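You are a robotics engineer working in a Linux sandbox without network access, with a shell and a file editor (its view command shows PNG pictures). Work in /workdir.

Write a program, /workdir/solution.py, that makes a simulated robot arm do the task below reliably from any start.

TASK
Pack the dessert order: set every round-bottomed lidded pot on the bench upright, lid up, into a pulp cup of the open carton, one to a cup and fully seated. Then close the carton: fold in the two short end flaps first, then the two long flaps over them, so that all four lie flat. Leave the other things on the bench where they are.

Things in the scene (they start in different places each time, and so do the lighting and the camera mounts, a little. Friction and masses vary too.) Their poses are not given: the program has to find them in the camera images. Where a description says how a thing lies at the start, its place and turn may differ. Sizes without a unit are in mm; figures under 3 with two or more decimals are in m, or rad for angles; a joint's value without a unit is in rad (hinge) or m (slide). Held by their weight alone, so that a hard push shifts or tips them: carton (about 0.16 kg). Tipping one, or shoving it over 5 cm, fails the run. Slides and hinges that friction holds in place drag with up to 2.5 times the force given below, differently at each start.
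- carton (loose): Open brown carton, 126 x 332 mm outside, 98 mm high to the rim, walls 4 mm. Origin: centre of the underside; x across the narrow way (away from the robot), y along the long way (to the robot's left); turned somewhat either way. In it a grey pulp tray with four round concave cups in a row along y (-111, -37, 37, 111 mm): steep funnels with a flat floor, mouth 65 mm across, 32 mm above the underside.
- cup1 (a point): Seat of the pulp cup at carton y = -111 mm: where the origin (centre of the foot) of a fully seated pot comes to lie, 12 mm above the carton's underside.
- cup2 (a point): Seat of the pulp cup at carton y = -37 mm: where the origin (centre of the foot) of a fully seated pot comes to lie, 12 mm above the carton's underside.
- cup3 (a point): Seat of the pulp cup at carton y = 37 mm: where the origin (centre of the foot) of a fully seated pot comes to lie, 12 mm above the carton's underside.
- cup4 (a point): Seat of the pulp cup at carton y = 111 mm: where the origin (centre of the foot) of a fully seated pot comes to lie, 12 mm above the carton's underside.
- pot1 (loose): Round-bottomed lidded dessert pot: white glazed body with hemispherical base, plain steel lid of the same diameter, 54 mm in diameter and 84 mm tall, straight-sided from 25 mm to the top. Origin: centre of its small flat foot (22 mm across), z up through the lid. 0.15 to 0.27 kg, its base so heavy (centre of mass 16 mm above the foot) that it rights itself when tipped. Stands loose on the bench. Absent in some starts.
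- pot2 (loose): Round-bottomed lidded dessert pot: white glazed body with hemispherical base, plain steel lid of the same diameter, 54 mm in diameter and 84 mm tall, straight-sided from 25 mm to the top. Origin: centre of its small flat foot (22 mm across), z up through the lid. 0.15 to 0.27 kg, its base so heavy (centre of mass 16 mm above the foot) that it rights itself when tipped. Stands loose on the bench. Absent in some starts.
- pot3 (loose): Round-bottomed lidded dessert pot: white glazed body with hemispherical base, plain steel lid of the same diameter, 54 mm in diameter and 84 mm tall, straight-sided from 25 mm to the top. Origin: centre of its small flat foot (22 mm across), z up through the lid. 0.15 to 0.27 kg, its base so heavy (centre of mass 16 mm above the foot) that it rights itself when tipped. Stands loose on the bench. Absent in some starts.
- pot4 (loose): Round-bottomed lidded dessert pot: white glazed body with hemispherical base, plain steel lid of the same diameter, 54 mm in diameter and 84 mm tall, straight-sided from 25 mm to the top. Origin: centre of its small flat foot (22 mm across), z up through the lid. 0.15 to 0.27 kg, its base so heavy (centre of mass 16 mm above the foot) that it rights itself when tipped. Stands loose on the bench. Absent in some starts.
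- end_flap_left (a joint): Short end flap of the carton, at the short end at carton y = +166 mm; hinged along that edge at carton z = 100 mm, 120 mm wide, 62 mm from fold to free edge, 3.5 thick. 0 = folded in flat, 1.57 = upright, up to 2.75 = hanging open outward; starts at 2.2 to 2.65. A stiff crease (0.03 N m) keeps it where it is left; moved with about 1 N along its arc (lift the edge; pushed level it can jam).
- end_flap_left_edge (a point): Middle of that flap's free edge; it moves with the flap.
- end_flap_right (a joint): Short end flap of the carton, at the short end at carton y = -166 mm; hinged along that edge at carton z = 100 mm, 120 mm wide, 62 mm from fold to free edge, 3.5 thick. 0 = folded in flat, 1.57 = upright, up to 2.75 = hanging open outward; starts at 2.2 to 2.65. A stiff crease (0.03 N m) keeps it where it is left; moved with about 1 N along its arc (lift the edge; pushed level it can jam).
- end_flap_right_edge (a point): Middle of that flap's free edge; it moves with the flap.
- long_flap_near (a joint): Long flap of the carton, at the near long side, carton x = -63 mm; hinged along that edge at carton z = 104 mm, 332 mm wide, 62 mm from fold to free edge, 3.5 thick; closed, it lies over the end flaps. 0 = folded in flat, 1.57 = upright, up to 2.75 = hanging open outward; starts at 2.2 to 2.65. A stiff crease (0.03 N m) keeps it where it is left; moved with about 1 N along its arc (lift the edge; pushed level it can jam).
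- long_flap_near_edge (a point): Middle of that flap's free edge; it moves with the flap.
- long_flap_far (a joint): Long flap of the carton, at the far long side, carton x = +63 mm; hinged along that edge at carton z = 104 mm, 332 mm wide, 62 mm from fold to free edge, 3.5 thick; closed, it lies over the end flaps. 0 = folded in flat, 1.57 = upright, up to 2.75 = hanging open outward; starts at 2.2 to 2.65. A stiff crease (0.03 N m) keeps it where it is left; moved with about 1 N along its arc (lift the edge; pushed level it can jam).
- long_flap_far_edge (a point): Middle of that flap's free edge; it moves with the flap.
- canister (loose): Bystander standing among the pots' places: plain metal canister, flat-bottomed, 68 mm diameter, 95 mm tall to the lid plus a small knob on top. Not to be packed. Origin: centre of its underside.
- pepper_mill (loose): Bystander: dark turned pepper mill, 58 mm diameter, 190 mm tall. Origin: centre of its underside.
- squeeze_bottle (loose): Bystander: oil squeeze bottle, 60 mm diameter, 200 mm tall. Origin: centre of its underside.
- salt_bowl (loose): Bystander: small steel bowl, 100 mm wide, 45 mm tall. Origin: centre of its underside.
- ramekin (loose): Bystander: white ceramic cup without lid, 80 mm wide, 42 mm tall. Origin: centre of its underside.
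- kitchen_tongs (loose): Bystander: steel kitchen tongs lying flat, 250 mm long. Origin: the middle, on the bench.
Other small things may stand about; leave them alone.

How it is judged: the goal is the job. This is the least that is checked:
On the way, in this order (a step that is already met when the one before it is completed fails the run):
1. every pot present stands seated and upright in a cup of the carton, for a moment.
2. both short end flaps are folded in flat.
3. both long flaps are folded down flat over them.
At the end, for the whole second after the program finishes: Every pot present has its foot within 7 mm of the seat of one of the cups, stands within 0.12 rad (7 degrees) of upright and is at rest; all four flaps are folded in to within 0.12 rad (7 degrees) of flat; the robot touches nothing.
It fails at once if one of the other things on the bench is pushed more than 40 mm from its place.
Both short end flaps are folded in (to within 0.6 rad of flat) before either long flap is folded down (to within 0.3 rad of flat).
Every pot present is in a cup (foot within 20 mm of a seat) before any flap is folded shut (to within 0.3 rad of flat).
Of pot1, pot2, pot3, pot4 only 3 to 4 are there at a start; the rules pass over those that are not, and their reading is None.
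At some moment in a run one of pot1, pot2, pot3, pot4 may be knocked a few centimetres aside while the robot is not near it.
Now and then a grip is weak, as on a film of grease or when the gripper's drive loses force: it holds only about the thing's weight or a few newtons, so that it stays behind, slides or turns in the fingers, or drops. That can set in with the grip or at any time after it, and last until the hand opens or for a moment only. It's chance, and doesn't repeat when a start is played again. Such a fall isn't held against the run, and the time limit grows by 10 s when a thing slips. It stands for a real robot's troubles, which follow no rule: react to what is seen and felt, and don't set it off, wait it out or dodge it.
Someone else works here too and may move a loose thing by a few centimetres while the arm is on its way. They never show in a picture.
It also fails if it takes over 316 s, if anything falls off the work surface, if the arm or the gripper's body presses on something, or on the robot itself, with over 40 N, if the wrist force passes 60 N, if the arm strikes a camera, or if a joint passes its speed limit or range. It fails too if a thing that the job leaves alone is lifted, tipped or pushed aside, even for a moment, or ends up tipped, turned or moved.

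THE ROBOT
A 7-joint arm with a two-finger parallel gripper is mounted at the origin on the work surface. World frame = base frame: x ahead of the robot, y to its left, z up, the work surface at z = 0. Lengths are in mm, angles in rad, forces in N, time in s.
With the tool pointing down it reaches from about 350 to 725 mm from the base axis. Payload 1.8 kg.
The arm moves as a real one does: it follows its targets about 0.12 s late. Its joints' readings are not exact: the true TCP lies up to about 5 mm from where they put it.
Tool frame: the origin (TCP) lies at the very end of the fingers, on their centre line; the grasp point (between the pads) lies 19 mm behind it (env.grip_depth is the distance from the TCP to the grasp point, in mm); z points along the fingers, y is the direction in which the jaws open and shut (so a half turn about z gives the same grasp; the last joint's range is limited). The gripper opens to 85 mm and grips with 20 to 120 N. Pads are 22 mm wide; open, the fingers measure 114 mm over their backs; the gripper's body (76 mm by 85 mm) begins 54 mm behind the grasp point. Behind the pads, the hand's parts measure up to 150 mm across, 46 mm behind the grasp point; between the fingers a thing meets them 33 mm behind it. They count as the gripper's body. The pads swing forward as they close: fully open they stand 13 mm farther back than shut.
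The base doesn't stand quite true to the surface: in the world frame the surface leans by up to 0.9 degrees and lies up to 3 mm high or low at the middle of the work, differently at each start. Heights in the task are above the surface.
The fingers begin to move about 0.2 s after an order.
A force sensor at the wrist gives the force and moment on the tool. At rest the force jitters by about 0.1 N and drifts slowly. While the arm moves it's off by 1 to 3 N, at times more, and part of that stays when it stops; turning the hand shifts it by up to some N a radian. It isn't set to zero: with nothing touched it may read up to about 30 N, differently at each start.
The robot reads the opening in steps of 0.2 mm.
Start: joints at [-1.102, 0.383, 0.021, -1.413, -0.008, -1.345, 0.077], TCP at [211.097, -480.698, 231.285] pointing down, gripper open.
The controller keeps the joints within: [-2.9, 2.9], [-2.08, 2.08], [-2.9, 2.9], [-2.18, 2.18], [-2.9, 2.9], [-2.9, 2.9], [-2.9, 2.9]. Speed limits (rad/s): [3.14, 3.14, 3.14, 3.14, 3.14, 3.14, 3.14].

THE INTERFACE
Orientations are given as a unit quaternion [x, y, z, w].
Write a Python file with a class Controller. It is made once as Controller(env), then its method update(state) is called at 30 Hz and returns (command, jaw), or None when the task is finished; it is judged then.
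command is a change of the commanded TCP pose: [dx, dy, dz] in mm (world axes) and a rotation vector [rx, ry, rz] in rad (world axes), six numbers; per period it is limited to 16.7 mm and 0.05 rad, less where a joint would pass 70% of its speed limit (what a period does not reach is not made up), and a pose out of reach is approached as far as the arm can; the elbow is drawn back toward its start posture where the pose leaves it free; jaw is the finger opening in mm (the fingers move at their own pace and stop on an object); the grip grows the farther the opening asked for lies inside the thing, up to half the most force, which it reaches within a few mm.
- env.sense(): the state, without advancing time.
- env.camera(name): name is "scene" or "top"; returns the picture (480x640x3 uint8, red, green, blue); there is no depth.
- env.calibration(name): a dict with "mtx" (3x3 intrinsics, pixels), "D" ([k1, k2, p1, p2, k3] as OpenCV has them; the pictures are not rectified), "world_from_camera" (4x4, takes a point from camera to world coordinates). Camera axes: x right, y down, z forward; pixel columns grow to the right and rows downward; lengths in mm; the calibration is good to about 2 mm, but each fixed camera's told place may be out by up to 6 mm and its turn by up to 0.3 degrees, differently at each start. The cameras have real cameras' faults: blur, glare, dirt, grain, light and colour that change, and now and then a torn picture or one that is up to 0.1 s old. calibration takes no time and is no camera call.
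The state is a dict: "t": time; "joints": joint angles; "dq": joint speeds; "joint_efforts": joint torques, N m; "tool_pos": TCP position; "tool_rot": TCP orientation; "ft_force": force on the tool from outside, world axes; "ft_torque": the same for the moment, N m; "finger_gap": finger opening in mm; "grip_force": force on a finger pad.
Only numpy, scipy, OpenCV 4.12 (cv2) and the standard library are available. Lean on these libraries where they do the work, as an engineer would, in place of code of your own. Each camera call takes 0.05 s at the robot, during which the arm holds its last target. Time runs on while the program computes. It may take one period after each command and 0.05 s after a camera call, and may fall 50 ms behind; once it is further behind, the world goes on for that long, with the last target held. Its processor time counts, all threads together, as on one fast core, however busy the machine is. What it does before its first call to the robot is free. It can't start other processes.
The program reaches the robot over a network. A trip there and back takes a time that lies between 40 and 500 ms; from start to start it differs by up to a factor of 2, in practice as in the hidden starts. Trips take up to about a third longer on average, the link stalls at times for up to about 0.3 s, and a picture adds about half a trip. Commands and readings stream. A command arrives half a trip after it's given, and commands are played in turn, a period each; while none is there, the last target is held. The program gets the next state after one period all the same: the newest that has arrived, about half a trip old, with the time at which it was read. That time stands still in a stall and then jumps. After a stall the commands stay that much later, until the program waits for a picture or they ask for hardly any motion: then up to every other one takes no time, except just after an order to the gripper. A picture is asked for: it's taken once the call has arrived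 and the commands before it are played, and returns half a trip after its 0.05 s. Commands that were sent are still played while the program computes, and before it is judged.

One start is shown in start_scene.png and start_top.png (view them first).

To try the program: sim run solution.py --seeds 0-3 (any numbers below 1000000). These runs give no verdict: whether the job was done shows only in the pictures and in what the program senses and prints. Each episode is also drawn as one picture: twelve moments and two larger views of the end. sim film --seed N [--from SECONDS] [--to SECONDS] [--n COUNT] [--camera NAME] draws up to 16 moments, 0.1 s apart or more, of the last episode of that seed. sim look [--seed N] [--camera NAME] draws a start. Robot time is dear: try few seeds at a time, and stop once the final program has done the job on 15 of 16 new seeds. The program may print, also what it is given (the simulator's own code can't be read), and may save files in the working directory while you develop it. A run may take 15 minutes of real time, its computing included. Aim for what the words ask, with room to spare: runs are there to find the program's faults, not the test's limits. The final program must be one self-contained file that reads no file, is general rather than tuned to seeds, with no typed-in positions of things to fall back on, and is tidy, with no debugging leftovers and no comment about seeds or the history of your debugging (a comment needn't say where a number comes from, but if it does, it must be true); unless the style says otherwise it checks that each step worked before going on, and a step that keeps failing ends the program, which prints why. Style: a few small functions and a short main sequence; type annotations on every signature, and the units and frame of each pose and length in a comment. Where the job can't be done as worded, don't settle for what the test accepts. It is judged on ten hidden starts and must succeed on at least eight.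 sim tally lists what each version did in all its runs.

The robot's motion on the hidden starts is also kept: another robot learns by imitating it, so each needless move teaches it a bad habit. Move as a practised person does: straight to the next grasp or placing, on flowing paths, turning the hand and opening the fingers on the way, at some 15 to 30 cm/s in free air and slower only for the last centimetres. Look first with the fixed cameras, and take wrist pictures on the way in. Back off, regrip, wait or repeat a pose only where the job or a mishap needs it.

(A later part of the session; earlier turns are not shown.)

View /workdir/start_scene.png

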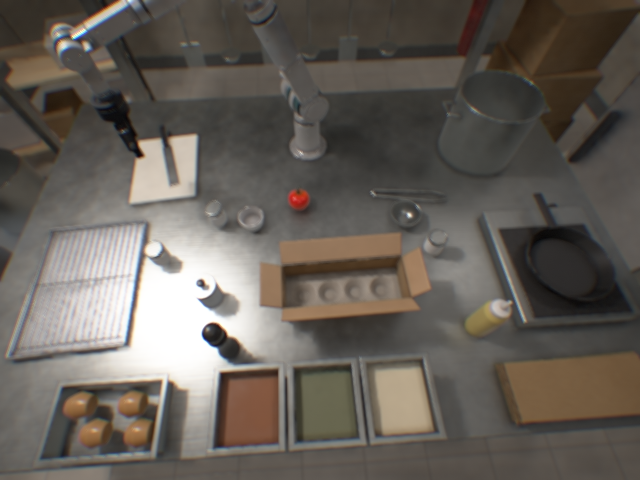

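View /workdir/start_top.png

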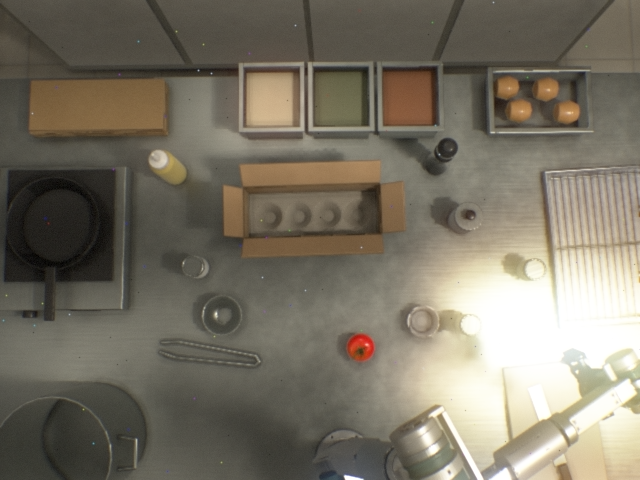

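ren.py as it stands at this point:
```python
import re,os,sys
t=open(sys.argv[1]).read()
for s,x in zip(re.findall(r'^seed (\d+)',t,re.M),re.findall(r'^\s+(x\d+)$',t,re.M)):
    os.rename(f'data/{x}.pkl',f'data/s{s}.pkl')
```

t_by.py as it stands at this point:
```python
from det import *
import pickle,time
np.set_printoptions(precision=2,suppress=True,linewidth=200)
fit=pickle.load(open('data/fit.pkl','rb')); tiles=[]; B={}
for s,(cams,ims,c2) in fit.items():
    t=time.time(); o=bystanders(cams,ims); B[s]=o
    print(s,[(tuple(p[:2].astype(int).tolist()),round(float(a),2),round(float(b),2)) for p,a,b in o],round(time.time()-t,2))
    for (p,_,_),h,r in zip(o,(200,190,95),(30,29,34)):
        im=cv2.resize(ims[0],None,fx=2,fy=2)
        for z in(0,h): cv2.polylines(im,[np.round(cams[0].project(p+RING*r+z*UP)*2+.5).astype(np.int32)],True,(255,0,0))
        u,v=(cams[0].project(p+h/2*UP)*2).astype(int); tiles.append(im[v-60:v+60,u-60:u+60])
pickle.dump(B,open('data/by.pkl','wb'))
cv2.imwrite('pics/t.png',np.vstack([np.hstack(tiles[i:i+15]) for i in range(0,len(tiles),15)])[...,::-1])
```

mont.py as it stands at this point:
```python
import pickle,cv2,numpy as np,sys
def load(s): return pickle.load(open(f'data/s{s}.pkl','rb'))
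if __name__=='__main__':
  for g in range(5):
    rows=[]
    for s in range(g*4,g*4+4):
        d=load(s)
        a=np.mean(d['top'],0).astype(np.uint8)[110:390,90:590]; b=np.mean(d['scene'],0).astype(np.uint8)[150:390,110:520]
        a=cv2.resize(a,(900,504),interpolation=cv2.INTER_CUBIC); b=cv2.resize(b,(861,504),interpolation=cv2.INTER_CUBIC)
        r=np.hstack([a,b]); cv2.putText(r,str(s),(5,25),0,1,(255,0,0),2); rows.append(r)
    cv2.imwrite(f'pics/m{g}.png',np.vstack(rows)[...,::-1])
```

```bash
cd /workdir; cat > solution.py <<'E'
"""Pack the lidded dessert pots into the carton's cups and fold the carton shut.

Lengths are in mm, angles in rad, forces in N and times in s throughout. Frames:
  base    the robot's own readings: x ahead, y left, z up.
  bench   the base frame as the cameras see it, z = 0 on the bench. Everything is planned in it.
  carton  origin under the carton's centre, x across, y along, z up.
  tool    origin at the TCP, y the way the jaws open, z along the fingers.
A "pose" is the TCP's [x, y, z, yaw, tilt] in the bench frame: the hand points down, leans by
tilt about its jaw axis and is turned by yaw about the vertical (0: jaws open along y).
"""
from __future__ import annotations

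from dataclasses import dataclass, replace
from typing import Any, Callable, Generator, Iterable, Sequence

import cv2
import numpy as np
from scipy import ndimage, optimize, spatial
from scipy.spatial.transform import Rotation

cv2.setNumThreads(1)

Array = np.ndarray
Command = tuple[Array, float]
Steps = Generator[Command, None, Any]

PERIOD = 1 / 30
UP = np.array([0.0, 0.0, 1.0])
RISE = np.array([0.0, 0.0, 1.0, 0.0, 0.0])  # 1 mm straight up, as a change of pose
ANGLES = np.linspace(0, 2 * np.pi, 48, endpoint=False)
CIRCLE = np.column_stack([np.cos(ANGLES), np.sin(ANGLES), 0 * ANGLES])

POT_RADIUS, POT_HEIGHT = 27.0, 84.0  # mm
GRIP_HEIGHT = 54.0  # mm, TCP above the foot of a held pot
SEATS = np.array([[0.0, y, 12.0] for y in (-111, -37, 37, 111)])  # mm, carton frame
LEFT, RIGHT, NEAR, FAR = range(4)
FLAP_NAMES = ("left end", "right end", "near long", "far long")
FLAP_OUT = np.array([[0.0, 1, 0], [0, -1, 0], [-1, 0, 0], [1, 0, 0]])  # carton frame
FLAP_ALONG = np.cross(UP, FLAP_OUT)
FLAP_HINGE = np.array([[0.0, 166, 100], [0, -166, 100], [-63, 0, 104], [63, 0, 104]])  # mm, carton frame
FLAP_HALF_WIDTH = np.array([60.0, 60, 166, 166])  # mm
FLAP_LENGTH = 62.0  # mm

SHOULDER = np.array([0.0, 0.0, 214.0])  # mm, base frame
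UPPER_ARM, FOREARM, WRIST_TO_TCP = 441.0, 367.0, 309.0  # mm
JAW_OPEN, JAW_GRIP, JAW_RELEASE = 82.0, 52.0, 66.0  # mm; a light grip yields before the wrist overloads
FAST, MEDIUM, SLOW, TURN_RATE = 280.0, 160.0, 90.0, 1.3  # mm/s, mm/s, mm/s, rad/s
TRIES = 4


class Failure(Exception):
    """A step kept failing, so the job cannot go on."""


# ---------------------------------------------------------------- geometry

def grid(low: Sequence[float], high: Sequence[float], step: float, z: float = 0.0) -> Array:
    """Points [x, y, z] of a level grid, indexed by x and then by y."""
    x, y = np.meshgrid(np.arange(low[0], high[0], step), np.arange(low[1], high[1], step), indexing="ij")
    return np.dstack([x, y, np.full(x.shape, z)])


def apart(a: Array, b: Array) -> Array:
    """Level distance (mm) between points."""
    return np.hypot(a[..., 0] - b[..., 0], a[..., 1] - b[..., 1])


def attitude(pose: Array) -> Rotation:
    """Rotation from the tool frame to the bench frame."""
    return Rotation.from_euler("xyz", [np.pi, pose[4], pose[3]])


def cylinder(foot: Array, radius: float, height: float) -> Array:
    """Corners of an upright cylinder (mm, in the frame of foot)."""
    return np.concatenate([foot + CIRCLE[::3] * radius + z * UP for z in (0, height)])


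def hand_solids(gap: float) -> list[Array]:
    """Convex parts of the gripper (mm, tool frame) at a finger opening of gap mm."""
    def slab(profile: list[tuple[float, float]], half_depth: float) -> Array:
        return np.array([(x, y, z) for y, z in profile for x in (-half_depth, half_depth)])

    pad = gap / 2
    swing = np.arcsin((pad - 5.7) / 57.5)
    y, z = pad + 7.5, 57.5 * np.cos(swing) - 101.7  # pivot of the fingertip
    ky, kz = 30.6 + 32 * np.cos(0.57 - swing), 32 * np.sin(0.57 - swing) - 107.7  # outer knuckle
    finger = [slab([(pad, z), (pad, z + 44.5), (pad + 7, z + 44.5), (pad + 12, z + 10)], 11),
              slab([(pad + 2, z), (pad + 10, z + 12), (y + 23, z - 4), (ky + 5, kz - 3), (ky - 3, kz - 5),
                    (y + 12, z - 12)], 11),
              slab([(30, -112), (30, -100), (ky, kz + 6), (ky, kz - 4)], 9),
              slab([(7, -98), (19, -106), (y + 4, z - 4), (y - 5, z + 2)], 17)]
    palm = slab([(-40, -125), (40, -125), (-38, -100), (38, -100), (-18, -88), (18, -88)], 17)
    return [cylinder(-172 * UP, 37, 50), palm] + finger + [part * [1, -1, 1] for part in finger]


def arm_solids(pose: Array, gap: float) -> list[Array]:
    """Convex parts that enclose the hand, wrist, forearm and elbow (mm, bench frame)."""
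    turn = attitude(pose)
    wrist = pose[:3] - turn.apply(WRIST_TO_TCP * UP)
    span = min(np.linalg.norm(wrist - SHOULDER), UPPER_ARM + FOREARM)
    ahead = (wrist - SHOULDER) / span
    left = np.cross(UP, ahead) / np.hypot(*ahead[:2])
    along = (span ** 2 + UPPER_ARM ** 2 - FOREARM ** 2) / (2 * span)
    elbow = SHOULDER + along * ahead + np.sqrt(max(UPPER_ARM ** 2 - along ** 2, 0)) * np.cross(ahead, left)
    links = [(pose[:3] - turn.apply(200 * UP), wrist, 26), (wrist, wrist + 62 * left, 36),
             (wrist + 38 * left, elbow + 38 * left, 38), (elbow + 40 * left, elbow + 100 * left, 65),
             (elbow + 60 * left, SHOULDER + 40 * left, 60)]
    return [turn.apply(part) + pose[:3] for part in hand_solids(gap)] + [
        np.concatenate([cylinder(end - r * UP, r, 2 * r) for end in (a, b)]) for a, b, r in links]


@dataclass(frozen=True)
class Carton:
    pos: Array  # mm, bench frame: centre of the underside
    yaw: float  # rad about the vertical
    angles: Array  # rad, per flap: 0 shut, pi / 2 upright

    def axes(self) -> Array:
        """The carton's axes as rows, in the bench frame."""
        c, s = np.cos(self.yaw), np.sin(self.yaw)
        return np.array([[c, s, 0], [-s, c, 0], [0, 0, 1]])

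    def to_bench(self, points: Array) -> Array:
        return points @ self.axes() + self.pos

    def outside_by(self, points: Array) -> Array:
        """How far (mm) bench-frame points lie outside the walls; negative inside."""
        return (abs((points - self.pos) @ self.axes()[:2].T) - [63, 166]).max(-1)

    def faces(self) -> Array:
        """Corners (mm, bench frame) of the four flaps, then of the four walls; hinge corners first."""
        swing = np.outer(np.sin(self.angles), UP) - np.cos(self.angles)[:, None] * FLAP_OUT
        ends = np.concatenate([FLAP_HINGE + FLAP_LENGTH * swing, FLAP_HINGE * [1, 1, 0]])
        hinges, half = np.tile(FLAP_HINGE, (2, 1)), np.tile(FLAP_ALONG * FLAP_HALF_WIDTH[:, None], (2, 1))
        return self.to_bench(np.stack([hinges - half, hinges + half, ends + half, ends - half], axis=1))

    def edges(self, count: int) -> Array:
        """Points (mm, bench frame) spread along each side of each face: [face, side, count, 3]."""
        faces, share = self.faces(), np.linspace(0.04, 0.96, count)[:, None]
        return faces[:, :, None] * (1 - share) + np.roll(faces, -1, axis=1)[:, :, None] * share

    def with_angle(self, flap: int, angle: float) -> Carton:
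        return replace(self, angles=np.where(np.arange(4) == flap, angle, self.angles))


# ---------------------------------------------------------------- pictures

def sample(image: Array, pixels: Array, method: int = cv2.INTER_LINEAR) -> Array:
    """The image at a 2-D array of [column, row] positions."""
    return cv2.remap(image, pixels.astype(np.float32), None, method, borderMode=cv2.BORDER_REPLICATE)


def blur(image: Array, sigma: float) -> Array:
    return cv2.GaussianBlur(image, (0, 0), sigma)


def fill(outlines: Iterable[Array], shape: tuple[int, int] = (480, 640)) -> Array:
    """A mask that is 1 inside the convex hull of each set of pixel positions."""
    mask = np.zeros(shape, np.uint8)
    for outline in outlines:
        cv2.fillConvexPoly(mask, cv2.convexHull(np.round(outline * 16).astype(np.int32)), 1, shift=4)
    return mask


class Camera:
    def __init__(self, name: str, calibration: dict[str, Array]) -> None:
        self.name, self.mtx, self.dist = name, calibration["mtx"], calibration["D"]
        self.rot = calibration["world_from_camera"][:3, :3]
        self.pos = calibration["world_from_camera"][:3, 3].copy()  # mm, bench frame

    def project(self, points: Array) -> Array:
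        """Pixel positions of bench-frame points (mm), in an array of any shape."""
        local = (points - self.pos) @ self.rot
        xy = local[..., :2] / local[..., 2:]
        r2 = xy[..., :1] ** 2 + xy[..., 1:] ** 2
        return xy * (1 + r2 * (self.dist[0] + r2 * self.dist[1])) * self.mtx.diagonal()[:2] + self.mtx[:2, 2]

    def slide(self, points: Array, z: float) -> Array:
        """Bench-frame points (mm) moved along their lines of sight to height z."""
        return self.pos + (points - self.pos) * (z - self.pos[2]) / (points[..., 2:] - self.pos[2])

    def clear_of(self, solids: Iterable[Array], margin: int = 2) -> Array:
        """A mask that is 1 more than margin pixels away from all the solids (mm, bench frame)."""
        covered = cv2.dilate(fill(map(self.project, solids)), np.ones((2 * margin + 1,) * 2, np.uint8))
        return 1 - covered.astype(np.float32)


class View:
    """One picture, with the mask of what the arm leaves in sight."""

    def __init__(self, camera: Camera, rgb: Array, arm: list[Array]) -> None:
        self.camera, self.rgb, self.clear = camera, rgb.astype(np.float32), camera.clear_of(arm)
        gray = np.log(cv2.cvtColor(self.rgb, cv2.COLOR_RGB2GRAY) + 15)
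        median = cv2.medianBlur(gray, 3)
        self.gray = np.clip(gray, median - 0.08, median + 0.08)  # tames hot pixels
        self.balanced = blur(self.rgb, 0.8) / np.median(self.rgb[::8, ::8], axis=(0, 1))
        self.brown = self.balanced[..., 0] - self.balanced[..., 2]


# ---------------------------------------------------------------- finding the carton

def spot_carton(view: View) -> Carton:
    """A rough pose of the open carton: the best match of its brown outline."""
    places = grid((0, -750), (1100, 750), 6, 125)
    brown = np.clip(sample(view.brown, view.camera.project(places)), 0, 0.3)
    best = (-np.inf, None)
    for yaw in np.arange(-0.9, 0.91, 0.075):
        guess = Carton(np.zeros(3), yaw, np.full(4, 2.42))
        x, y, _ = abs(grid((-240, -240), (241, 241), 6) @ guess.axes().T).transpose(2, 0, 1)
        body, halo = (((x < 110 + m) & (y < 166 + m)) | ((x < 60 + m) & (y < 212 + m)) for m in (0, 25))
        template = 2.0 * body - halo - ((x < 55) & (y < 155))
        _, score, _, (j, i) = cv2.minMaxLoc(cv2.matchTemplate(brown, template.astype(np.float32), cv2.TM_CCORR))
        if score > best[0]:
            best = (score, replace(guess, pos=places[i + 40, j + 40] * [1, 1, 0]))
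    return best[1]


def match_outline(view: View, carton: Carton, reach: float) -> tuple[Array, Array, Array, int]:
    """Pair points of the carton's outline with brown-to-grey edges up to reach pixels away.

    Returns the points' indices, the edges' pixels and normals, and how many points were in sight.
    """
    pixels = view.camera.project(carton.edges(12))
    normals = (np.gradient(pixels, axis=2)[..., ::-1] * [1, -1]).reshape(-1, 2)
    normals /= np.linalg.norm(normals, axis=1, keepdims=True)
    pixels = pixels.reshape(-1, 1, 2)
    sides = pixels + normals[:, None] * [[-2.0], [2.0]]
    inside = sample(fill(view.camera.project(carton.faces())), sides) > 0
    visible = (inside[:, 0] != inside[:, 1]) & (sample(view.clear, sides).min(1) > 0.5)
    normals *= np.where(inside[:, :1], 1, -1)
    lines = pixels + normals[:, None] * np.arange(-reach - 1, reach + 1.01, 0.25)[:, None]
    profile = sample(view.brown, lines)
    drop = (profile[:, :-8] - profile[:, 8:]) * sample(view.clear, lines)[:, 4:-4]
    peak = drop.argmax(1)
    found = np.flatnonzero(visible & (drop.max(1) > 0.07) & (peak > 0) & (peak < drop.shape[1] - 1))
    return found, lines[found, peak[found] + 4], normals[found], int(visible.sum())


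def fit_carton(views: list[View], guess: Carton, reaches: Sequence[float],
               slack: float = 0.01) -> tuple[Carton, Array, float]:
    """Fit the carton's pose and flap angles to its outline, searching reaches pixels in turn.

    The second view may be out of place by about slack mm. Returns the carton, the shift (mm, bench
    frame) of the carton in that view, and the share of the outline that fits.
    """
    prior = np.r_[guess.pos[:2], guess.yaw, guess.angles, 0, 0, 0]
    spread = np.r_[50, 50, 0.3, np.where(guess.angles > 0, 0.12, 1e-4), slack, slack, slack]

    def model(x: Array, index: int) -> Carton:
        return Carton(np.r_[x[:2], 0] + index * x[7:], x[2], x[3:7])

    def misses(x: Array) -> Array:
        return np.concatenate([((view.camera.project(model(x, i).edges(12).reshape(-1, 3)[found]) - edge) * normal).sum(1)
                               for i, (view, (found, edge, normal, _)) in enumerate(zip(views, matches))])

    def residuals(x: Array) -> Array:
        miss = misses(x)
        return np.r_[0.5 * miss / (1 + (5 * miss / reach) ** 2) ** 0.25, (x - prior) / spread]

    x = prior
    for reach in reaches:
        matches = [match_outline(view, model(x, i), reach) for i, view in enumerate(views)]
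        x = optimize.least_squares(residuals, x, x_scale=100 * spread, max_nfev=4).x
    return model(x, 0), x[7:], (abs(misses(x)) < 1.2).sum() / max(sum(m[3] for m in matches), 1)


def flap_is_out(views: list[View], carton: Carton, flap: int) -> bool:
    """Whether there is still brown card where the carton's model has this open flap."""
    face = carton.faces()[flap]
    strip = np.linspace(0.25 * face[0] + 0.75 * face[3], 0.25 * face[1] + 0.75 * face[2], 24)[None, 2:-2]
    box = [carton.faces()[4:].reshape(-1, 3)]
    weights = [sample(v.clear * v.camera.clear_of(box), v.camera.project(strip)) for v in views]
    brown = [sample(v.brown, v.camera.project(strip)) > 0.15 for v in views]
    return np.sum(np.multiply(weights, brown)) > 0.5 * np.sum(weights)


# ---------------------------------------------------------------- finding the round things

@dataclass(frozen=True)
class Thing:
    foot: Array  # mm, bench frame
    radius: float = POT_RADIUS  # mm
    height: float = POT_HEIGHT  # mm
    views: tuple[View, ...] = ()  # the pictures in which it was last found

    def solid(self) -> Array:
        return cylinder(self.foot, self.radius, self.height)


def find_bystanders(views: list[View]) -> list[Thing]:
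    """The tall things to keep clear of: the yellow bottle, the dark mill, the canister by its dark knob."""
    def stands_out(channel: Array, radius: int) -> Array:
        return cv2.morphologyEx(blur(channel, radius / 6), cv2.MORPH_TOPHAT, np.ones((2 * radius + 1,) * 2, np.uint8))

    def yellow(view: View) -> Array:
        red, green, blue = cv2.split(np.log(view.balanced + 0.1))
        return np.maximum(green - blue - abs(red - green), 0)

    places = grid((200, -560), (830, 560), 3)
    free, things = np.ones(places.shape[:2], bool), []
    for channel, size, heights, radius, height in ((yellow, 20, (25, 70, 115), 30, 200),
                                                   (lambda v: -v.gray, 20, (25, 95, 165), 29, 190),
                                                   (lambda v: -v.gray, 7, (108,), 34, 116)):
        maps = [(v, blur(stands_out(channel(v), size), size / 6) * v.clear) for v in views]
        levels = np.array([sample(m, v.camera.project(places + z * UP)) for v, m in maps for z in heights])
        score = (levels.mean(0) + levels.min(0)) * free
        things.append(Thing(places[np.unravel_index(score.argmax(), score.shape)], radius, height))
        free &= apart(places, things[-1].foot) > 55
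    return things


class Plan:
    """A view redrawn on the plane of the pots' lids, with the direction of its fine lines."""
    LOW, HIGH, STEP = np.array([180.0, -600.0]), np.array([790.0, 560.0]), 1.5  # mm, bench frame

    def __init__(self, view: View, hiding: list[Array], sigma: float) -> None:
        self.camera = view.camera
        pixels = self.camera.project(grid(self.LOW, self.HIGH, self.STEP, POT_HEIGHT))
        glare = cv2.erode(cv2.inRange(view.rgb, (252,) * 3, (255,) * 3), np.ones((7, 7), np.uint8)) > 0
        red = view.balanced[..., 0] > 1.6 * view.balanced[..., 1]
        seen = sample(view.clear * self.camera.clear_of(hiding, 1) * ~(glare | red), pixels)
        gray = blur(sample(view.gray, pixels, cv2.INTER_CUBIC), sigma / self.STEP)
        xx, yy, xy = (cv2.Sobel(gray, -1, *order) for order in ((0, 2), (2, 0), (1, 1)))
        energy = xx * xx + yy * yy + 2 * xy * xy
        gain = seen * (xx + yy) / (blur(energy, 2.5 / self.STEP) + 4 * np.median(energy[::4, ::4]))
        self.layers = cv2.merge([(xx - yy) * gain, 2 * xy * gain, seen, gray])

    def read(self, points: Array, normals: Array) -> tuple[Array, Array, Array]:
        """At points (mm, bench frame): strength of a line facing normals (rad), visibility, log brightness."""
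        cos, sin, seen, gray = cv2.split(sample(self.layers, ((points[..., :2] - self.LOW) / self.STEP)[..., ::-1]))
        return cos * np.cos(2 * normals) + sin * np.sin(2 * normals), seen, gray

    def rings(self) -> Array:
        """Centres (mm, bench frame) of everything that looks a little like a lid's rim."""
        x, y = np.mgrid[-20:21, -20:21] * self.STEP
        ring, normal = np.exp(-0.5 * ((np.hypot(x, y) - 24.5) / 1.5) ** 2), np.arctan2(y, x)
        cos, sin, seen = (cv2.filter2D(self.layers[..., i], -1, ring * f / ring.sum())
                          for i, f in enumerate((np.cos(2 * normal), np.sin(2 * normal), 1)))
        score = (cos + sin) / np.sqrt(np.maximum(seen, 0.3))
        peaks = np.argwhere((score == cv2.dilate(score, np.ones((21, 21), np.uint8))) & (score > 0.25))
        return np.column_stack([self.LOW + peaks * self.STEP, np.full(len(peaks), POT_HEIGHT)])

    def contour(self, centres: Array, offsets: Array, normals: Array) -> Array:
        """For each centre, how fully lines follow the contour at offsets (mm) from it: 0 to 1."""
        line, seen, _ = self.read(centres[:, None] + offsets, normals)
        total = np.minimum(2 * ndimage.uniform_filter1d(line, 3, axis=1), 1).mean(1)
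        return total / np.maximum(seen.mean(1), 0.35) ** 0.75

    def pot_match(self, lids: Array) -> Array:
        """How well the rim (row 0) and the body's outline (row 1) show for nearby lid centres."""
        belly = self.camera.slide(lids[0] - (POT_HEIGHT - 25) * UP, POT_HEIGHT) - lids[0]
        facing = np.arctan2(belly[1], belly[0]) + np.linspace(-np.pi / 2, np.pi / 2, 24)
        share = np.linspace(0.3, 1, int(np.linalg.norm(belly) / 5), endpoint=False)
        normals = np.r_[np.full(len(share), facing[0]), facing, np.full(len(share), facing[-1])]
        along = np.outer(np.r_[share, np.ones(24), share[::-1]], belly)
        outward = np.column_stack([np.cos(normals), np.sin(normals), 0 * normals])
        return np.array([np.mean([self.contour(lids, r * CIRCLE, ANGLES) for r in (23.5, 26)], 0),
                         np.mean([self.contour(lids, along + r * outward, normals) for r in (23.5, 27.5)], 0)])

    def oddness(self, lid: Array) -> float:
        """Signs that a ring is no lid: rings inside or around it (a cup or bowl), or a dark middle (a shadow)."""
        line, seen, gray = self.read(lid + np.arange(2, 54, 2)[:, None, None] * CIRCLE, ANGLES)
        away = CIRCLE @ (self.camera.pos - lid) < 0.3 * apart(self.camera.pos, lid)
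        inner, outer = line[2:8].mean(), max(line[17:20, away].mean(), line[22:25, away].mean())
        darkness = np.median(gray[16:22]) - np.average(gray[:8], weights=seen[:8] + 1e-3)
        return 2 * max(inner - 0.1, 0) + 2 * max(outer - 0.15, 0) + 1.5 * max(darkness - 0.08, 0)


def find_pots(views: list[View], carton: Carton, bystanders: list[Thing]) -> list[Thing]:
    """The pots in sight, on the bench and in the carton, best match first. views: top, then scene."""
    hiding = list(carton.faces()[:4]) + [thing.solid() for thing in bystanders]
    top, scene = Plan(views[0], hiding, 1.8), Plan(views[1], hiding, 2.6)
    found = []
    for ring in top.rings():
        base = SEATS[0, 2] if carton.outside_by(ring) < 0 else 0.0
        lids = ring + grid((-6, -6), (6.1, 6.1), 1).reshape(-1, 3)
        true_lids = top.camera.slide(lids, POT_HEIGHT + base)
        match = np.r_[top.pot_match(lids), scene.pot_match(scene.camera.slide(true_lids, POT_HEIGHT))]
        score = np.array([1, 0.3, 0.15, 0.15]) @ match
        best = score.argmax()
        found.append((score[best] - top.oddness(lids[best]), true_lids[best] - POT_HEIGHT * UP))
    pots: list[Thing] = []
    for score, foot in sorted(found, key=lambda item: -item[0]):
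        crowded = any(apart(foot, other.foot) < other.radius + 18 for other in pots + bystanders)
        if score > 0.66 and not crowded and abs(carton.outside_by(foot)) > 18:
            pots.append(Thing(foot, views=tuple(views)))
    return pots[:len(SEATS)]


def has_moved(pot: Thing, view: View, carton: Carton) -> bool:
    """Whether a pot in sight no longer matches the picture in which it was found."""
    before = next(v for v in pot.views if v.camera is view.camera)
    outline = 1 - view.camera.clear_of([pot.solid()])
    mask = outline * before.clear * view.clear * view.camera.clear_of(carton.faces())
    if mask.sum() < 0.3 * outline.sum():
        return False
    pixels = view.camera.project(pot.foot + 45 * UP) + grid((-45, -45), (46, 46), 1)[..., :2]
    old, new = (blur(p, 1) - blur(p, 3.5) for p in (sample(v.gray, pixels) for v in (before, view)))
    match = cv2.matchTemplate(new, old[20:-20, 20:-20], cv2.TM_CCORR_NORMED, mask=sample(mask, pixels)[20:-20, 20:-20])
    return match[19:22, 19:22].max() < max(0.4, np.nanmax(match) - 0.03)


def hand_offset(view: View, pose: Array, gap: float) -> Array:
    """Level shift (mm, bench frame) that puts the gripper's model onto its dark outline in the picture."""
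    zoom, half, reach, turn = 3, 60, 8, attitude(pose)
    middle = pose[:3] - turn.apply(90 * UP)
    corner = view.camera.project(middle) - half

    def draw(parts: list[Array]) -> Array:
        outlines = [(view.camera.project(turn.apply(part) + pose[:3]) - corner) * zoom for part in parts]
        return fill(outlines, (2 * half * zoom,) * 2).astype(np.float32)

    model = blur(draw(hand_solids(gap)) * (1 - draw([cylinder(-300 * UP, 24, 128)])), 2)
    pixels = corner + grid((-reach,) * 2, (2 * half + reach - 1e-6,) * 2, 1 / zoom)[..., 1::-1]
    edges = np.dstack(np.gradient(blur(sample(-view.gray, pixels), 2.5)))
    edges /= np.sqrt(np.linalg.norm(edges, axis=2, keepdims=True) + 0.005)
    match = cv2.matchTemplate(edges, np.dstack(np.gradient(model)), cv2.TM_CCORR)
    shift = np.array(cv2.minMaxLoc(match)[3]) / zoom - reach
    slopes = view.camera.project(middle + np.eye(3)[:2]) - view.camera.project(middle)
    return np.r_[np.linalg.solve(slopes.T, shift), 0]


# ---------------------------------------------------------------- the arm

class Arm:
    """Streams smooth motions; every motion is a generator of one command per period."""

    def __init__(self, state: dict[str, Any]) -> None:
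        self.state, self.jaw = state, JAW_OPEN
        self.bias = np.zeros(3)  # mm, from the base frame to the bench frame
        self.pose = np.r_[state["tool_pos"], Rotation.from_quat(state["tool_rot"]).as_euler("xyz")[2], 0]
        self.turn = Rotation.from_quat(state["tool_rot"])

    def position(self) -> Array:
        """The measured TCP (mm, bench frame)."""
        return self.state["tool_pos"] + self.bias

    def is_still(self) -> bool:
        return abs(self.state["dq"]).max() < 0.04

    def is_holding(self) -> bool:
        return self.state["grip_force"] > 0.5 and self.state["finger_gap"] > JAW_GRIP + 0.4

    def step(self, pose: Array) -> Command:
        change = np.r_[(pose - self.pose)[:3], (attitude(pose) * self.turn.inv()).as_rotvec()]
        self.pose, self.turn = pose, attitude(pose)
        return change, self.jaw

    def wait(self, limit: float, until: Callable[[], bool] = lambda: False) -> Steps:
        """Hold the pose for up to limit seconds; returns whether the condition came true."""
        for _ in range(round(limit / PERIOD)):
            if until():
                return True
            yield np.zeros(6), self.jaw
        return False

    def move(self, legs: list[tuple[Array, float]], abort: Callable[[], bool] = lambda: False) -> Steps:
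        """Flow through (pose, speed in mm/s) legs with rounded corners; returns False if aborted."""
        poses = np.array([self.pose] + [pose for pose, _ in legs])
        change = np.diff(poses, axis=0)
        spans = np.maximum(np.linalg.norm(change[:, :3], axis=1) / [speed for _, speed in legs],
                           np.linalg.norm(change[:, 3:], axis=1) / TURN_RATE)
        times, window = np.r_[0, np.cumsum(spans)], np.hanning(15)[1:-1]
        ticks = np.arange(-5, times[-1] / PERIOD + 7) * PERIOD
        path = np.column_stack([np.interp(ticks, times, axis) for axis in poses.T])
        for pose in ndimage.convolve1d(path, window / window.sum(), axis=0, mode="nearest"):
            if abort():
                return False
            yield self.step(pose)
        return True

    def pressed(self, limit: float) -> Callable[[], bool]:
        """A test for the hand being pushed up by limit newtons more than it is now."""
        rest = self.state["ft_force"][2]
        return lambda: self.state["ft_force"][2] - rest > limit

    def feel_down(self, floor: float, touched: Callable[[], bool]) -> Steps:
        """Creep down to height floor (mm, bench frame); returns whether the hand touched before that.

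        The target never leads the reading by more than 4 mm, which bounds the force whatever the link does.
        """
        for _ in range(round(6 / PERIOD)):
            z = self.position()[2]
            if touched() or z < floor:
                break
            yield self.step(self.pose - RISE * np.clip(self.pose[2] - (z - 4), 0, 0.7))
        return touched()

    def nearest_yaw(self, pose: Array) -> Array:
        """The same pose, or its twin half a turn away, that is the least turn within the last joint's range."""
        twins = [np.r_[pose[:3], pose[3] + k * np.pi, pose[4] * (-1) ** k] for k in range(-2, 3)]
        usable = [twin for twin in twins if abs(np.arctan2(pose[1], pose[0]) - twin[3]) < 2.5]
        return min(usable, key=lambda twin: abs(twin[3] - self.pose[3]))


# ---------------------------------------------------------------- planning

def clearance(pose: Array, gap: float, discs: Array) -> float:
    """Least room (mm) between the hand, coming straight down to pose, and discs [x, y, z, radius] (bench frame)."""
    boxes = np.array([[13, gap / 2 + 15, 0], [20, 62 + 0.16 * gap, -42], [38, 43, -73]])  # half x, half y, front z
    points = discs[:, :3] - pose[:3] - np.array([0, 40, 80])[:, None, None] * UP
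    local = (points @ attitude(pose).as_matrix())[..., None, :]
    beside = np.linalg.norm(np.maximum(abs(local[..., :2]) - boxes[:, :2], 0), axis=-1) - discs[:, 3:]
    return np.maximum(beside, local[..., 2] - boxes[:, 2]).min(initial=np.inf)


def overreach(pose: Array) -> float:
    """How far (mm) the wrist would have to go beyond its comfortable range for this pose."""
    span = np.linalg.norm(pose[:3] - attitude(pose).apply(WRIST_TO_TCP * UP) - SHOULDER)
    return max(span - 785, 390 - span, 0)


def route(start: Array, goal: Array, discs: Array, headroom: float) -> list[tuple[Array, float]]:
    """Legs from start to just above goal: the lowest arch that keeps the TCP headroom mm over all discs."""
    share = np.linspace(0, 1, 30)
    line = start + np.outer(share, goal - start)
    near = apart(line[:, None], discs) < discs[:, 3] + 65
    line[:, 2] = np.maximum(line[:, 2], np.where(near, discs[:, 2], 50).max(1) + headroom)
    hull = spatial.ConvexHull(np.r_[np.column_stack([share, line[:, 2]]), [[0, 0], [1, 0]]]).vertices
    return [(line[i], FAST) for i in sorted(hull) if i < len(line)]


# ---------------------------------------------------------------- the job

class Controller:
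    def __init__(self, env: Any) -> None:
        self.env, self.arm = env, Arm(env.sense())
        self.top, self.scene = (Camera(name, env.calibration(name)) for name in ("top", "scene"))
        self.carton = Carton(np.zeros(3), 0.0, np.zeros(4))
        self.bystanders: list[Thing] = []
        self.loose: list[Thing] = []  # pots still to be packed
        self.filled: set[int] = set()  # cups that hold a seated pot
        self.offsets: list[Array] = []  # mm, each sighting of the hand's shift from base to bench frame
        self.steps = self.main()

    def update(self, state: dict[str, Any]) -> Command | None:
        self.arm.state = state
        try:
            return next(self.steps, None)
        except Failure as failure:
            print(f"Stopped: {failure}")
            return None

    def main(self) -> Steps:
        yield from self.first_look()
        yield from self.pack_pots()
        yield from self.fold_pair((LEFT, RIGHT), lambda: self.flap_start(NEAR))
        yield from self.fold_pair((NEAR, FAR), lambda: self.arm.pose + 90 * RISE)
        print(f"Packed {len(self.filled)} pots and closed the carton.")

    # ---- looking

    def look(self, *cameras: Camera, frames: int = 1) -> Steps:
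        """Let the arm come to rest and take a view with each camera, the median of some frames."""
        yield from self.arm.wait(0.1)
        yield from self.arm.wait(1.0, self.arm.is_still)
        pictures = [np.median([self.env.camera(c.name) for _ in range(frames)], axis=0) for c in cameras]
        self.arm.state = self.env.sense()
        self.arm.pose = np.r_[self.arm.position(), self.arm.pose[3:]]
        solids = arm_solids(self.arm.pose, self.arm.state["finger_gap"])
        return [View(camera, rgb, solids) for camera, rgb in zip(cameras, pictures)]

    def first_look(self) -> Steps:
        """Find everything from the start pose, and line the scene camera up with the top one on the carton."""
        for _ in range(TRIES):
            views = (yield from self.look(self.top, frames=3)) + (yield from self.look(self.scene))
            rough = fit_carton(views[:1], spot_carton(views[0]), (8, 4))[0]
            self.carton, shift, share = fit_carton(views, rough, (8, 4, 2.5), slack=4)
            if share > 0.55:
                self.scene.pos -= shift
                self.bystanders = find_bystanders(views)
                return self.sort_pots(views)
        raise Failure("the carton cannot be made out")

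    def track_hand(self, view: View) -> None:
        """Correct the shift between the robot's readings and the cameras by where the hand is seen."""
        arm = self.arm
        self.offsets.append(arm.bias + hand_offset(view, arm.pose, arm.state["finger_gap"]))
        change = np.median(self.offsets[-3:], axis=0) - arm.bias
        arm.bias, arm.pose = arm.bias + change, arm.pose + np.r_[change, 0, 0]

    def track_carton(self, views: list[View]) -> bool:
        """Update the carton's pose and flap angles; returns whether it was recognised."""
        for reaches in ((4, 2.5), (20, 12, 6, 2.5)):
            carton, _, share = fit_carton(views, self.carton, reaches)
            if share > 0.55:
                self.carton = carton
                return True
        return False

    def sort_pots(self, views: list[View]) -> None:
        """Find the pots, and tell those seated in a cup from those still to be packed."""
        seats, known = self.carton.to_bench(SEATS), self.loose
        clear = views[0].clear * self.top.clear_of(self.carton.faces()[:4])
        pots = find_pots(views, self.carton, self.bystanders)
        self.loose = [pot for pot in pots if apart(pot.foot, seats).min() > 6.5]
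        seated = {cup for cup, seat in enumerate(seats) if any(apart(pot.foot, seat) <= 6.5 for pot in pots)}

        def hidden(foot: Array) -> bool:
            return self.in_sight(self.top, foot, clear) < 0.8 and all(apart(foot, pot.foot) > 45 for pot in pots)

        self.filled = seated | {cup for cup in self.filled if hidden(seats[cup])}
        self.loose += [pot for pot in known if hidden(pot.foot)][:len(SEATS) - len(self.loose) - len(self.filled)]

    @staticmethod
    def in_sight(camera: Camera, foot: Array, clear: Array, radius: float = POT_RADIUS) -> float:
        """The share in sight of a disc (radius in mm) at lid height over foot (mm, bench frame)."""
        disc = foot + POT_HEIGHT * UP + radius * np.array([0.4, 1])[:, None, None] * CIRCLE
        return sample(clear, camera.project(disc)).mean()

    def viewpoint(self, near: Array, camera: Camera, foot: Array, radius: float) -> Array:
        """The pose closest to near from which the arm does not hide the surroundings of foot from the camera."""
        for distance in (0, 40, 80, 120, 170, 230):
            poses = [near + np.r_[distance * way, 0, 0] for way in CIRCLE[::6 if distance else 48]]
            for pose in sorted(poses, key=lambda p: apart(p, self.arm.pose)):
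                clear = camera.clear_of(arm_solids(pose, self.arm.jaw))
                if overreach(pose) == 0 and self.in_sight(camera, foot, clear, radius) > 0.92:
                    return pose
        return near

    def survey(self, foot: Array, radius: float) -> Steps:
        """Clear the top camera's view of radius mm around foot (bench frame) and find the pots anew, at rest."""
        near = np.r_[self.arm.pose[:2], max(self.arm.pose[2], 200), self.arm.pose[3], 0]
        yield from self.travel(self.viewpoint(near, self.top, foot, radius))
        before = None
        for _ in range(3 * TRIES):
            views = yield from self.look(self.top, self.scene)
            self.track_carton(views)
            self.sort_pots(views)
            now = np.array([pot.foot for pot in self.loose]).reshape(-1, 3)
            if before is not None and all(apart(foot, before).min(initial=np.inf) < 2.5 for foot in now):
                return
            before = now

    # ---- moving about

    def obstacles(self, without: Thing | None = None) -> Array:
        """Top discs [x, y, z, radius] (mm, bench frame) of all that the hand must keep clear of."""
        packed = [Thing(self.carton.to_bench(SEATS[cup])) for cup in self.filled]
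        things = [thing for thing in self.bystanders + self.loose + packed if thing is not without]
        flaps = self.carton.edges(14)[:4].reshape(-1, 3)
        return np.r_[[[*(t.foot + t.height * UP), t.radius] for t in things], np.c_[flaps, np.full(len(flaps), 2)]]

    def travel(self, goal: Array, headroom: float = 22, abort: Callable[[], bool] = lambda: False) -> Steps:
        """Arch over everything to the pose goal, or as low above it as is free."""
        return (yield from self.arm.move(route(self.arm.pose, goal, self.obstacles(), headroom), abort))

    # ---- packing

    def pack_pots(self) -> Steps:
        """Pack pots until a look from beside the first flap shows them all seated."""
        count = max(3, len(self.loose))
        for _ in range(len(SEATS) + 2 * TRIES):
            if self.loose:
                yield from self.pack_next()
            if not self.loose:
                yield from self.travel(self.flap_start(LEFT))
                views = yield from self.look(self.top, self.scene)
                self.track_carton(views)
                self.sort_pots(views)
            count = max(count, len(self.loose) + len(self.filled))
            if len(self.filled) == count:
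                return
            if not self.loose:
                yield from self.search(count)
        raise Failure(f"only {len(self.filled)} of {count} pots could be seated")

    def search(self, count: int) -> Steps:
        """Look for a missing pot: first from aside, then under one flap after the other."""
        yield from self.survey(self.carton.pos, 260)
        for flap in range(4):
            if len(self.loose) + len(self.filled) < count and self.carton.angles[flap] > 2:
                yield from self.raise_flap(flap, self.carton.to_bench(FLAP_HINGE[flap] * [1.3, 1.3, 0]))
        if len(self.loose) + len(self.filled) < count:
            raise Failure("a pot cannot be found")

    def best_grasp(self, pot: Thing) -> tuple[float, Array]:
        """The cost and pose of the best grasp: room around the hand first, then an upright hand and little turning."""
        discs = self.obstacles(without=pot)
        discs = discs[apart(discs, pot.foot) < 170]
        options = []
        for tilt in (0, -0.3, 0.3):
            for turn in np.linspace(0, np.pi, 18, endpoint=False):
                pose = np.r_[pot.foot + GRIP_HEIGHT * UP, self.carton.yaw + np.pi / 2 + turn, tilt]
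                gap = JAW_OPEN if pot.foot[2] == 0 else JAW_RELEASE + 8
                room = clearance(pose, gap, discs) - overreach(pose)
                options.append((max(18 - room, 0) + 25 * abs(tilt) + 2 * min(turn, np.pi - turn), pose))
            if min(cost for cost, _ in options) < 7:
                break
        return min(options, key=lambda option: option[0])

    def covering_flap(self, pot: Thing) -> int | None:
        """The flap that overhangs a pot on the bench, if any."""
        room = apart(self.carton.edges(30)[:4, 1:], pot.foot).min((1, 2))
        room[self.carton.angles < 2] = np.inf
        return int(room.argmin()) if pot.foot[2] == 0 and room.min() < POT_RADIUS + 4 else None

    def pack_next(self) -> Steps:
        """Pack the handiest pot. After any mishap the pots are surveyed, ready for another try."""
        def effort(pot: Thing) -> float:
            return 10 * self.best_grasp(pot)[0] + 0.4 * apart(pot.foot, self.arm.pose) + 0.5 * pot.foot[1] - 99 * pot.foot[2]

        pot = min(self.loose, key=effort)
        flap = self.covering_flap(pot)
        if flap is not None:
            return (yield from self.raise_flap(flap, pot.foot))
        if not (yield from self.pick(pot)):
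            return (yield from self.survey(pot.foot, 70))
        if not (yield from self.place()):
            self.arm.jaw = JAW_RELEASE
            print("Lost the pot; looking for it.")
            return (yield from self.survey(self.arm.position() * [1, 1, 0], 130))

    def pick(self, pot: Thing) -> Steps:
        """Go to a pot, check that it and its neighbours have not moved, and grip it; returns success."""
        arm = self.arm
        cost, grasp = self.best_grasp(pot)
        grasp = arm.nearest_yaw(grasp)
        if cost > 30:
            raise Failure("there is no room to grasp a pot")
        hover, camera = grasp + 125 * RISE, self.scene
        if self.in_sight(camera, pot.foot, camera.clear_of(self.carton.faces())) < 0.6 and pot.foot[2] == 0:
            hover, camera = self.viewpoint(hover, self.top, pot.foot, 12), self.top
        arm.jaw = JAW_RELEASE
        yield from arm.move(route(arm.pose, hover, self.obstacles(), 22), self.open_when_clear(pot))
        views = yield from self.look(*dict.fromkeys([self.scene, camera]))
        self.track_hand(views[0])
        if any(has_moved(p, views[-1], self.carton) for p in self.loose if apart(p.foot, pot.foot) < 130):
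            print("A pot has moved; looking again.")
            return False
        legs = [(grasp + 85 * RISE, MEDIUM), (grasp + 40 * RISE, MEDIUM), (grasp, SLOW)]
        if (yield from arm.move(legs, arm.pressed(9))):
            arm.jaw = JAW_GRIP
            if (yield from arm.wait(1.5, lambda: arm.is_holding() and arm.state["finger_gap"] < 2 * POT_RADIUS + 2)):
                self.loose = [other for other in self.loose if other is not pot]
                return True
        print("The grasp failed; looking again.")
        arm.jaw = JAW_RELEASE + 8
        return False

    def open_when_clear(self, pot: Thing) -> Callable[[], bool]:
        def check() -> bool:
            if self.arm.pose[2] > 140:
                self.arm.jaw = JAW_OPEN if pot.foot[2] == 0 else JAW_RELEASE + 8
            return False
        return check

    def seat_pose(self, cup: int) -> Array:
        """The pose at which the held pot is seated in a cup, with the jaws across the carton."""
        foot = self.carton.to_bench(SEATS[cup])
        poses = [np.r_[foot + GRIP_HEIGHT * UP, self.carton.yaw + k * np.pi / 2, self.arm.pose[4]] for k in (-3, -1, 1, 3)]
        usable = [pose for pose in poses if abs(np.arctan2(foot[1], foot[0]) - pose[3]) < 2.6]
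        return min(usable, key=lambda pose: abs(pose[3] - self.arm.pose[3]) + overreach(pose))

    def place(self) -> Steps:
        """Carry the held pot to the nearest free cup and seat it; returns False if it was lost."""
        arm = self.arm
        cup = min(set(range(len(SEATS))) - self.filled, key=lambda c: apart(self.seat_pose(c), arm.pose))

        def lost() -> bool:
            return not arm.is_holding()

        for _ in range(TRIES):
            if not (yield from self.travel(self.seat_pose(cup) + 150 * RISE, GRIP_HEIGHT + 32, lost)):
                return False
            views = yield from self.look(self.scene)
            self.track_hand(views[0])
            if not self.track_carton(views):
                self.track_carton((yield from self.look(self.top, self.scene)))
            seat, touched = self.seat_pose(cup), arm.pressed(5)
            legs = [(seat + 115 * RISE, MEDIUM), (seat + 40 * RISE, MEDIUM), (seat + 7 * RISE, SLOW)]
            if (yield from arm.move(legs, lambda: touched() or lost())):
                yield from arm.feel_down(seat[2] - 14, lambda: touched() or lost())
            if lost():
                return False
            if arm.position()[2] < seat[2] + 35:
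                break
        else:
            raise Failure("something is in the way of the cup")
        arm.jaw = JAW_RELEASE
        yield arm.step(np.r_[arm.pose[:2], arm.position()[2] + 0.5, arm.pose[3:]])
        yield from arm.wait(1.0, lambda: arm.state["finger_gap"] > JAW_RELEASE - 6)
        self.filled.add(cup)
        moved = [pot for pot in self.loose if has_moved(pot, views[0], self.carton)]
        if moved:
            print("A pot has moved; looking again.")
            yield from self.survey(moved[0].foot, 70)
        return True

    # ---- folding

    def flap_pose(self, flap: int, along: float, out: float, up: float) -> Array:
        """The pose with the shut fingers' inner lower edge at along, out and up (mm) from the hinge's middle."""
        point = FLAP_HINGE[flap] + along * FLAP_ALONG[flap] + (out + 11) * FLAP_OUT[flap] + up * UP
        yaw = self.carton.yaw + np.arctan2(FLAP_OUT[flap, 1], FLAP_OUT[flap, 0])
        return np.r_[self.carton.to_bench(point), yaw, 0]

    def flap_sweep(self, flap: int) -> list[Array]:
        """Poses that scoop a flap up by its edge and roll it over, at the best place along it.

        The first is outside and below the edge, the sixth holds the flap upright, the last is just above flat.
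        The fingers rise faster than the edge, so that they lift it rather than jam against it.
        """
        angle = self.carton.angles[flap]
        arc = [(9 - FLAP_LENGTH * np.cos(angle), FLAP_LENGTH * np.sin(angle) - (31 if angle > 2 else 20))]
        for a, depth in zip(np.linspace(max(angle - 0.25, np.pi / 2), np.pi / 2, 5), np.linspace(22, 14, 5)):
            arc.append((2 - FLAP_LENGTH * np.cos(a), FLAP_LENGTH * np.sin(a) - depth))
        arc += [(2 * np.sin(a) - 48 * np.cos(a), 2 * np.cos(a) + 48 * np.sin(a)) for a in np.linspace(1.35, 0.14, 6)]
        discs = np.array([[*(t.foot + t.height * UP), t.radius] for t in self.bystanders + self.loose])

        def cost(along: float) -> float:
            pose = self.flap_pose(flap, along, *arc[0])
            return max(20 - clearance(pose, 0, discs), 0) + overreach(pose + 55 * RISE) + 0.03 * abs(along)

        along = min(np.linspace(-0.7, 0.7, 15) * FLAP_HALF_WIDTH[flap], key=cost)
        poses = [self.flap_pose(flap, along, out, up) for out, up in arc]
        yaw = self.arm.nearest_yaw(poses[0])[3]
        return [np.r_[pose[:3], yaw, 0] for pose in poses]

    def flap_start(self, flap: int) -> Array:
        return self.flap_sweep(flap)[0] + 55 * RISE

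    def reach_under(self, flap: int) -> Steps:
        """Bring the shut fingers down outside a flap's edge; returns the rest of the sweep."""
        arm, sweep = self.arm, self.flap_sweep(flap)
        legs = route(arm.pose, sweep[0] + 55 * RISE, self.obstacles(), 22) if apart(arm.pose, sweep[0]) > 15 else []
        arm.jaw = 0
        yield from arm.wait(1.5, lambda: arm.state["finger_gap"] < 40)
        if not (yield from arm.move(legs + [(sweep[0] + 45 * RISE, MEDIUM), (sweep[0], MEDIUM)], arm.pressed(15))):
            yield from arm.move([(arm.pose + 60 * RISE, MEDIUM)])
            return []
        return sweep[1:]

    def raise_flap(self, flap: int, foot: Array) -> Steps:
        """Stand a flap upright and survey the place beneath it, around foot (mm, bench frame)."""
        print(f"Raising the {FLAP_NAMES[flap]} flap to get at a pot.")
        yield from self.travel(self.flap_start(flap))
        sweep = yield from self.reach_under(flap)
        if sweep:
            away = sweep[4] + np.r_[15 * FLAP_OUT[flap] @ self.carton.axes() + 35 * UP, 0, 0]
            yield from self.arm.move([(pose, SLOW) for pose in sweep[:5]])
            yield from self.arm.move([(away, MEDIUM)])
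            self.carton = self.carton.with_angle(flap, np.pi / 2)
        yield from self.survey(foot, 45)

    def fold(self, flap: int) -> Steps:
        """Fold a flap in and press it until it lies firm; returns whether that happened at the height of flat."""
        sweep = yield from self.reach_under(flap)
        if not sweep:
            return False
        arm, flat = self.arm, FLAP_HINGE[flap, 2] + 2
        touched = arm.pressed(6)
        if (yield from arm.move([(pose, SLOW) for pose in sweep], arm.pressed(10))):
            yield from arm.feel_down(flat - 10, touched)
        firm = touched() and abs(arm.position()[2] - flat) < 9
        yield arm.step(arm.pose + 4 * RISE)
        self.carton = self.carton.with_angle(flap, 0)
        return firm

    def fold_pair(self, flaps: Sequence[int], afterwards: Callable[[], Array]) -> Steps:
        """Fold two flaps, check them from the pose the hand goes to afterwards, and redo what failed."""
        for _ in range(TRIES):
            before, firm = self.carton, {}
            for flap in flaps:
                firm[flap] = yield from self.fold(flap)
            yield from self.travel(afterwards())
            views = yield from self.look(self.top, self.scene)
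            still_out = [flap for flap in flaps if flap_is_out(views, before, flap)]
            for flap in flaps:
                if flap in still_out or not firm[flap]:
                    self.carton = self.carton.with_angle(flap, before.angles[flap])
            self.track_carton(views)
            flaps = [flap for flap in flaps if flap in still_out or not firm[flap]]
            if not flaps:
                return
        raise Failure(f"the {FLAP_NAMES[flaps[0]]} flap will not lie flat")
E
cat > t_sol.py <<'E'
import sys,pickle,time
import solution as S
from solution import *
np.set_printoptions(precision=0,suppress=True,linewidth=200)
def start(s):
    d=pickle.load(open(f'data/s{s}.pkl','rb'))
    cams=[Camera(c,d['cal_'+c]) for c in('top','scene')]
    arm=arm_solids(np.array([211,-480,231,-1.15,0]),85); T=[time.time()]
    views=[View(cams[0],np.median(d['top'],0),arm),View(cams[1],d['scene'][0],arm)]; T.append(time.time())
    r=spot_carton(views[0]);T.append(time.time())
    c,sh,share=fit_carton(views,fit_carton(views[:1],r,(8,4))[0],(8,4,2.5),4); cams[1].pos-=sh; T.append(time.time())
    by=find_bystanders(views); T.append(time.time())
    pots=find_pots(views,c,by); T.append(time.time())
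    return d,views,c,share,by,pots,np.diff(T)
if __name__=='__main__':
  B=pickle.load(open('data/by.pkl','rb')); tiles=[]
  for s in range(60):
    d,views,c,share,by,pots,T=start(s)
    print(s,round(share,2),np.array([apart(b.foot,o[0]) for b,o in zip(by,B[s])]),len(pots),np.array([c.outside_by(p.foot) for p in pots]),'R',np.array([np.hypot(*p.foot[:2]) for p in pots]),T*1000)
    im=np.clip(views[0].rgb*(130/np.median(views[0].rgb)),0,255).astype(np.uint8)
    for p in pots: cv2.circle(im,views[0].camera.project(p.foot+84*UP).round().astype(int),2,(255,0,0),-1)
    for p in by: cv2.circle(im,views[0].camera.project(p.foot+p.height*UP).round().astype(int),2,(0,0,255),-1)
    im=im[125:375,110:570].copy(); cv2.putText(im,str(s),(5,25),0,1,(255,0,0),2); tiles.append(im)
  for g in range(2): cv2.imwrite(f'pics/m{g}.png',np.vstack([np.hstack((tiles+tiles)[i:i+4]) for i in range(g*32,g*32+32-4*g,4)])[...,::-1])
E
OMP_NUM_THREADS=1 python3 t_sol.py
```

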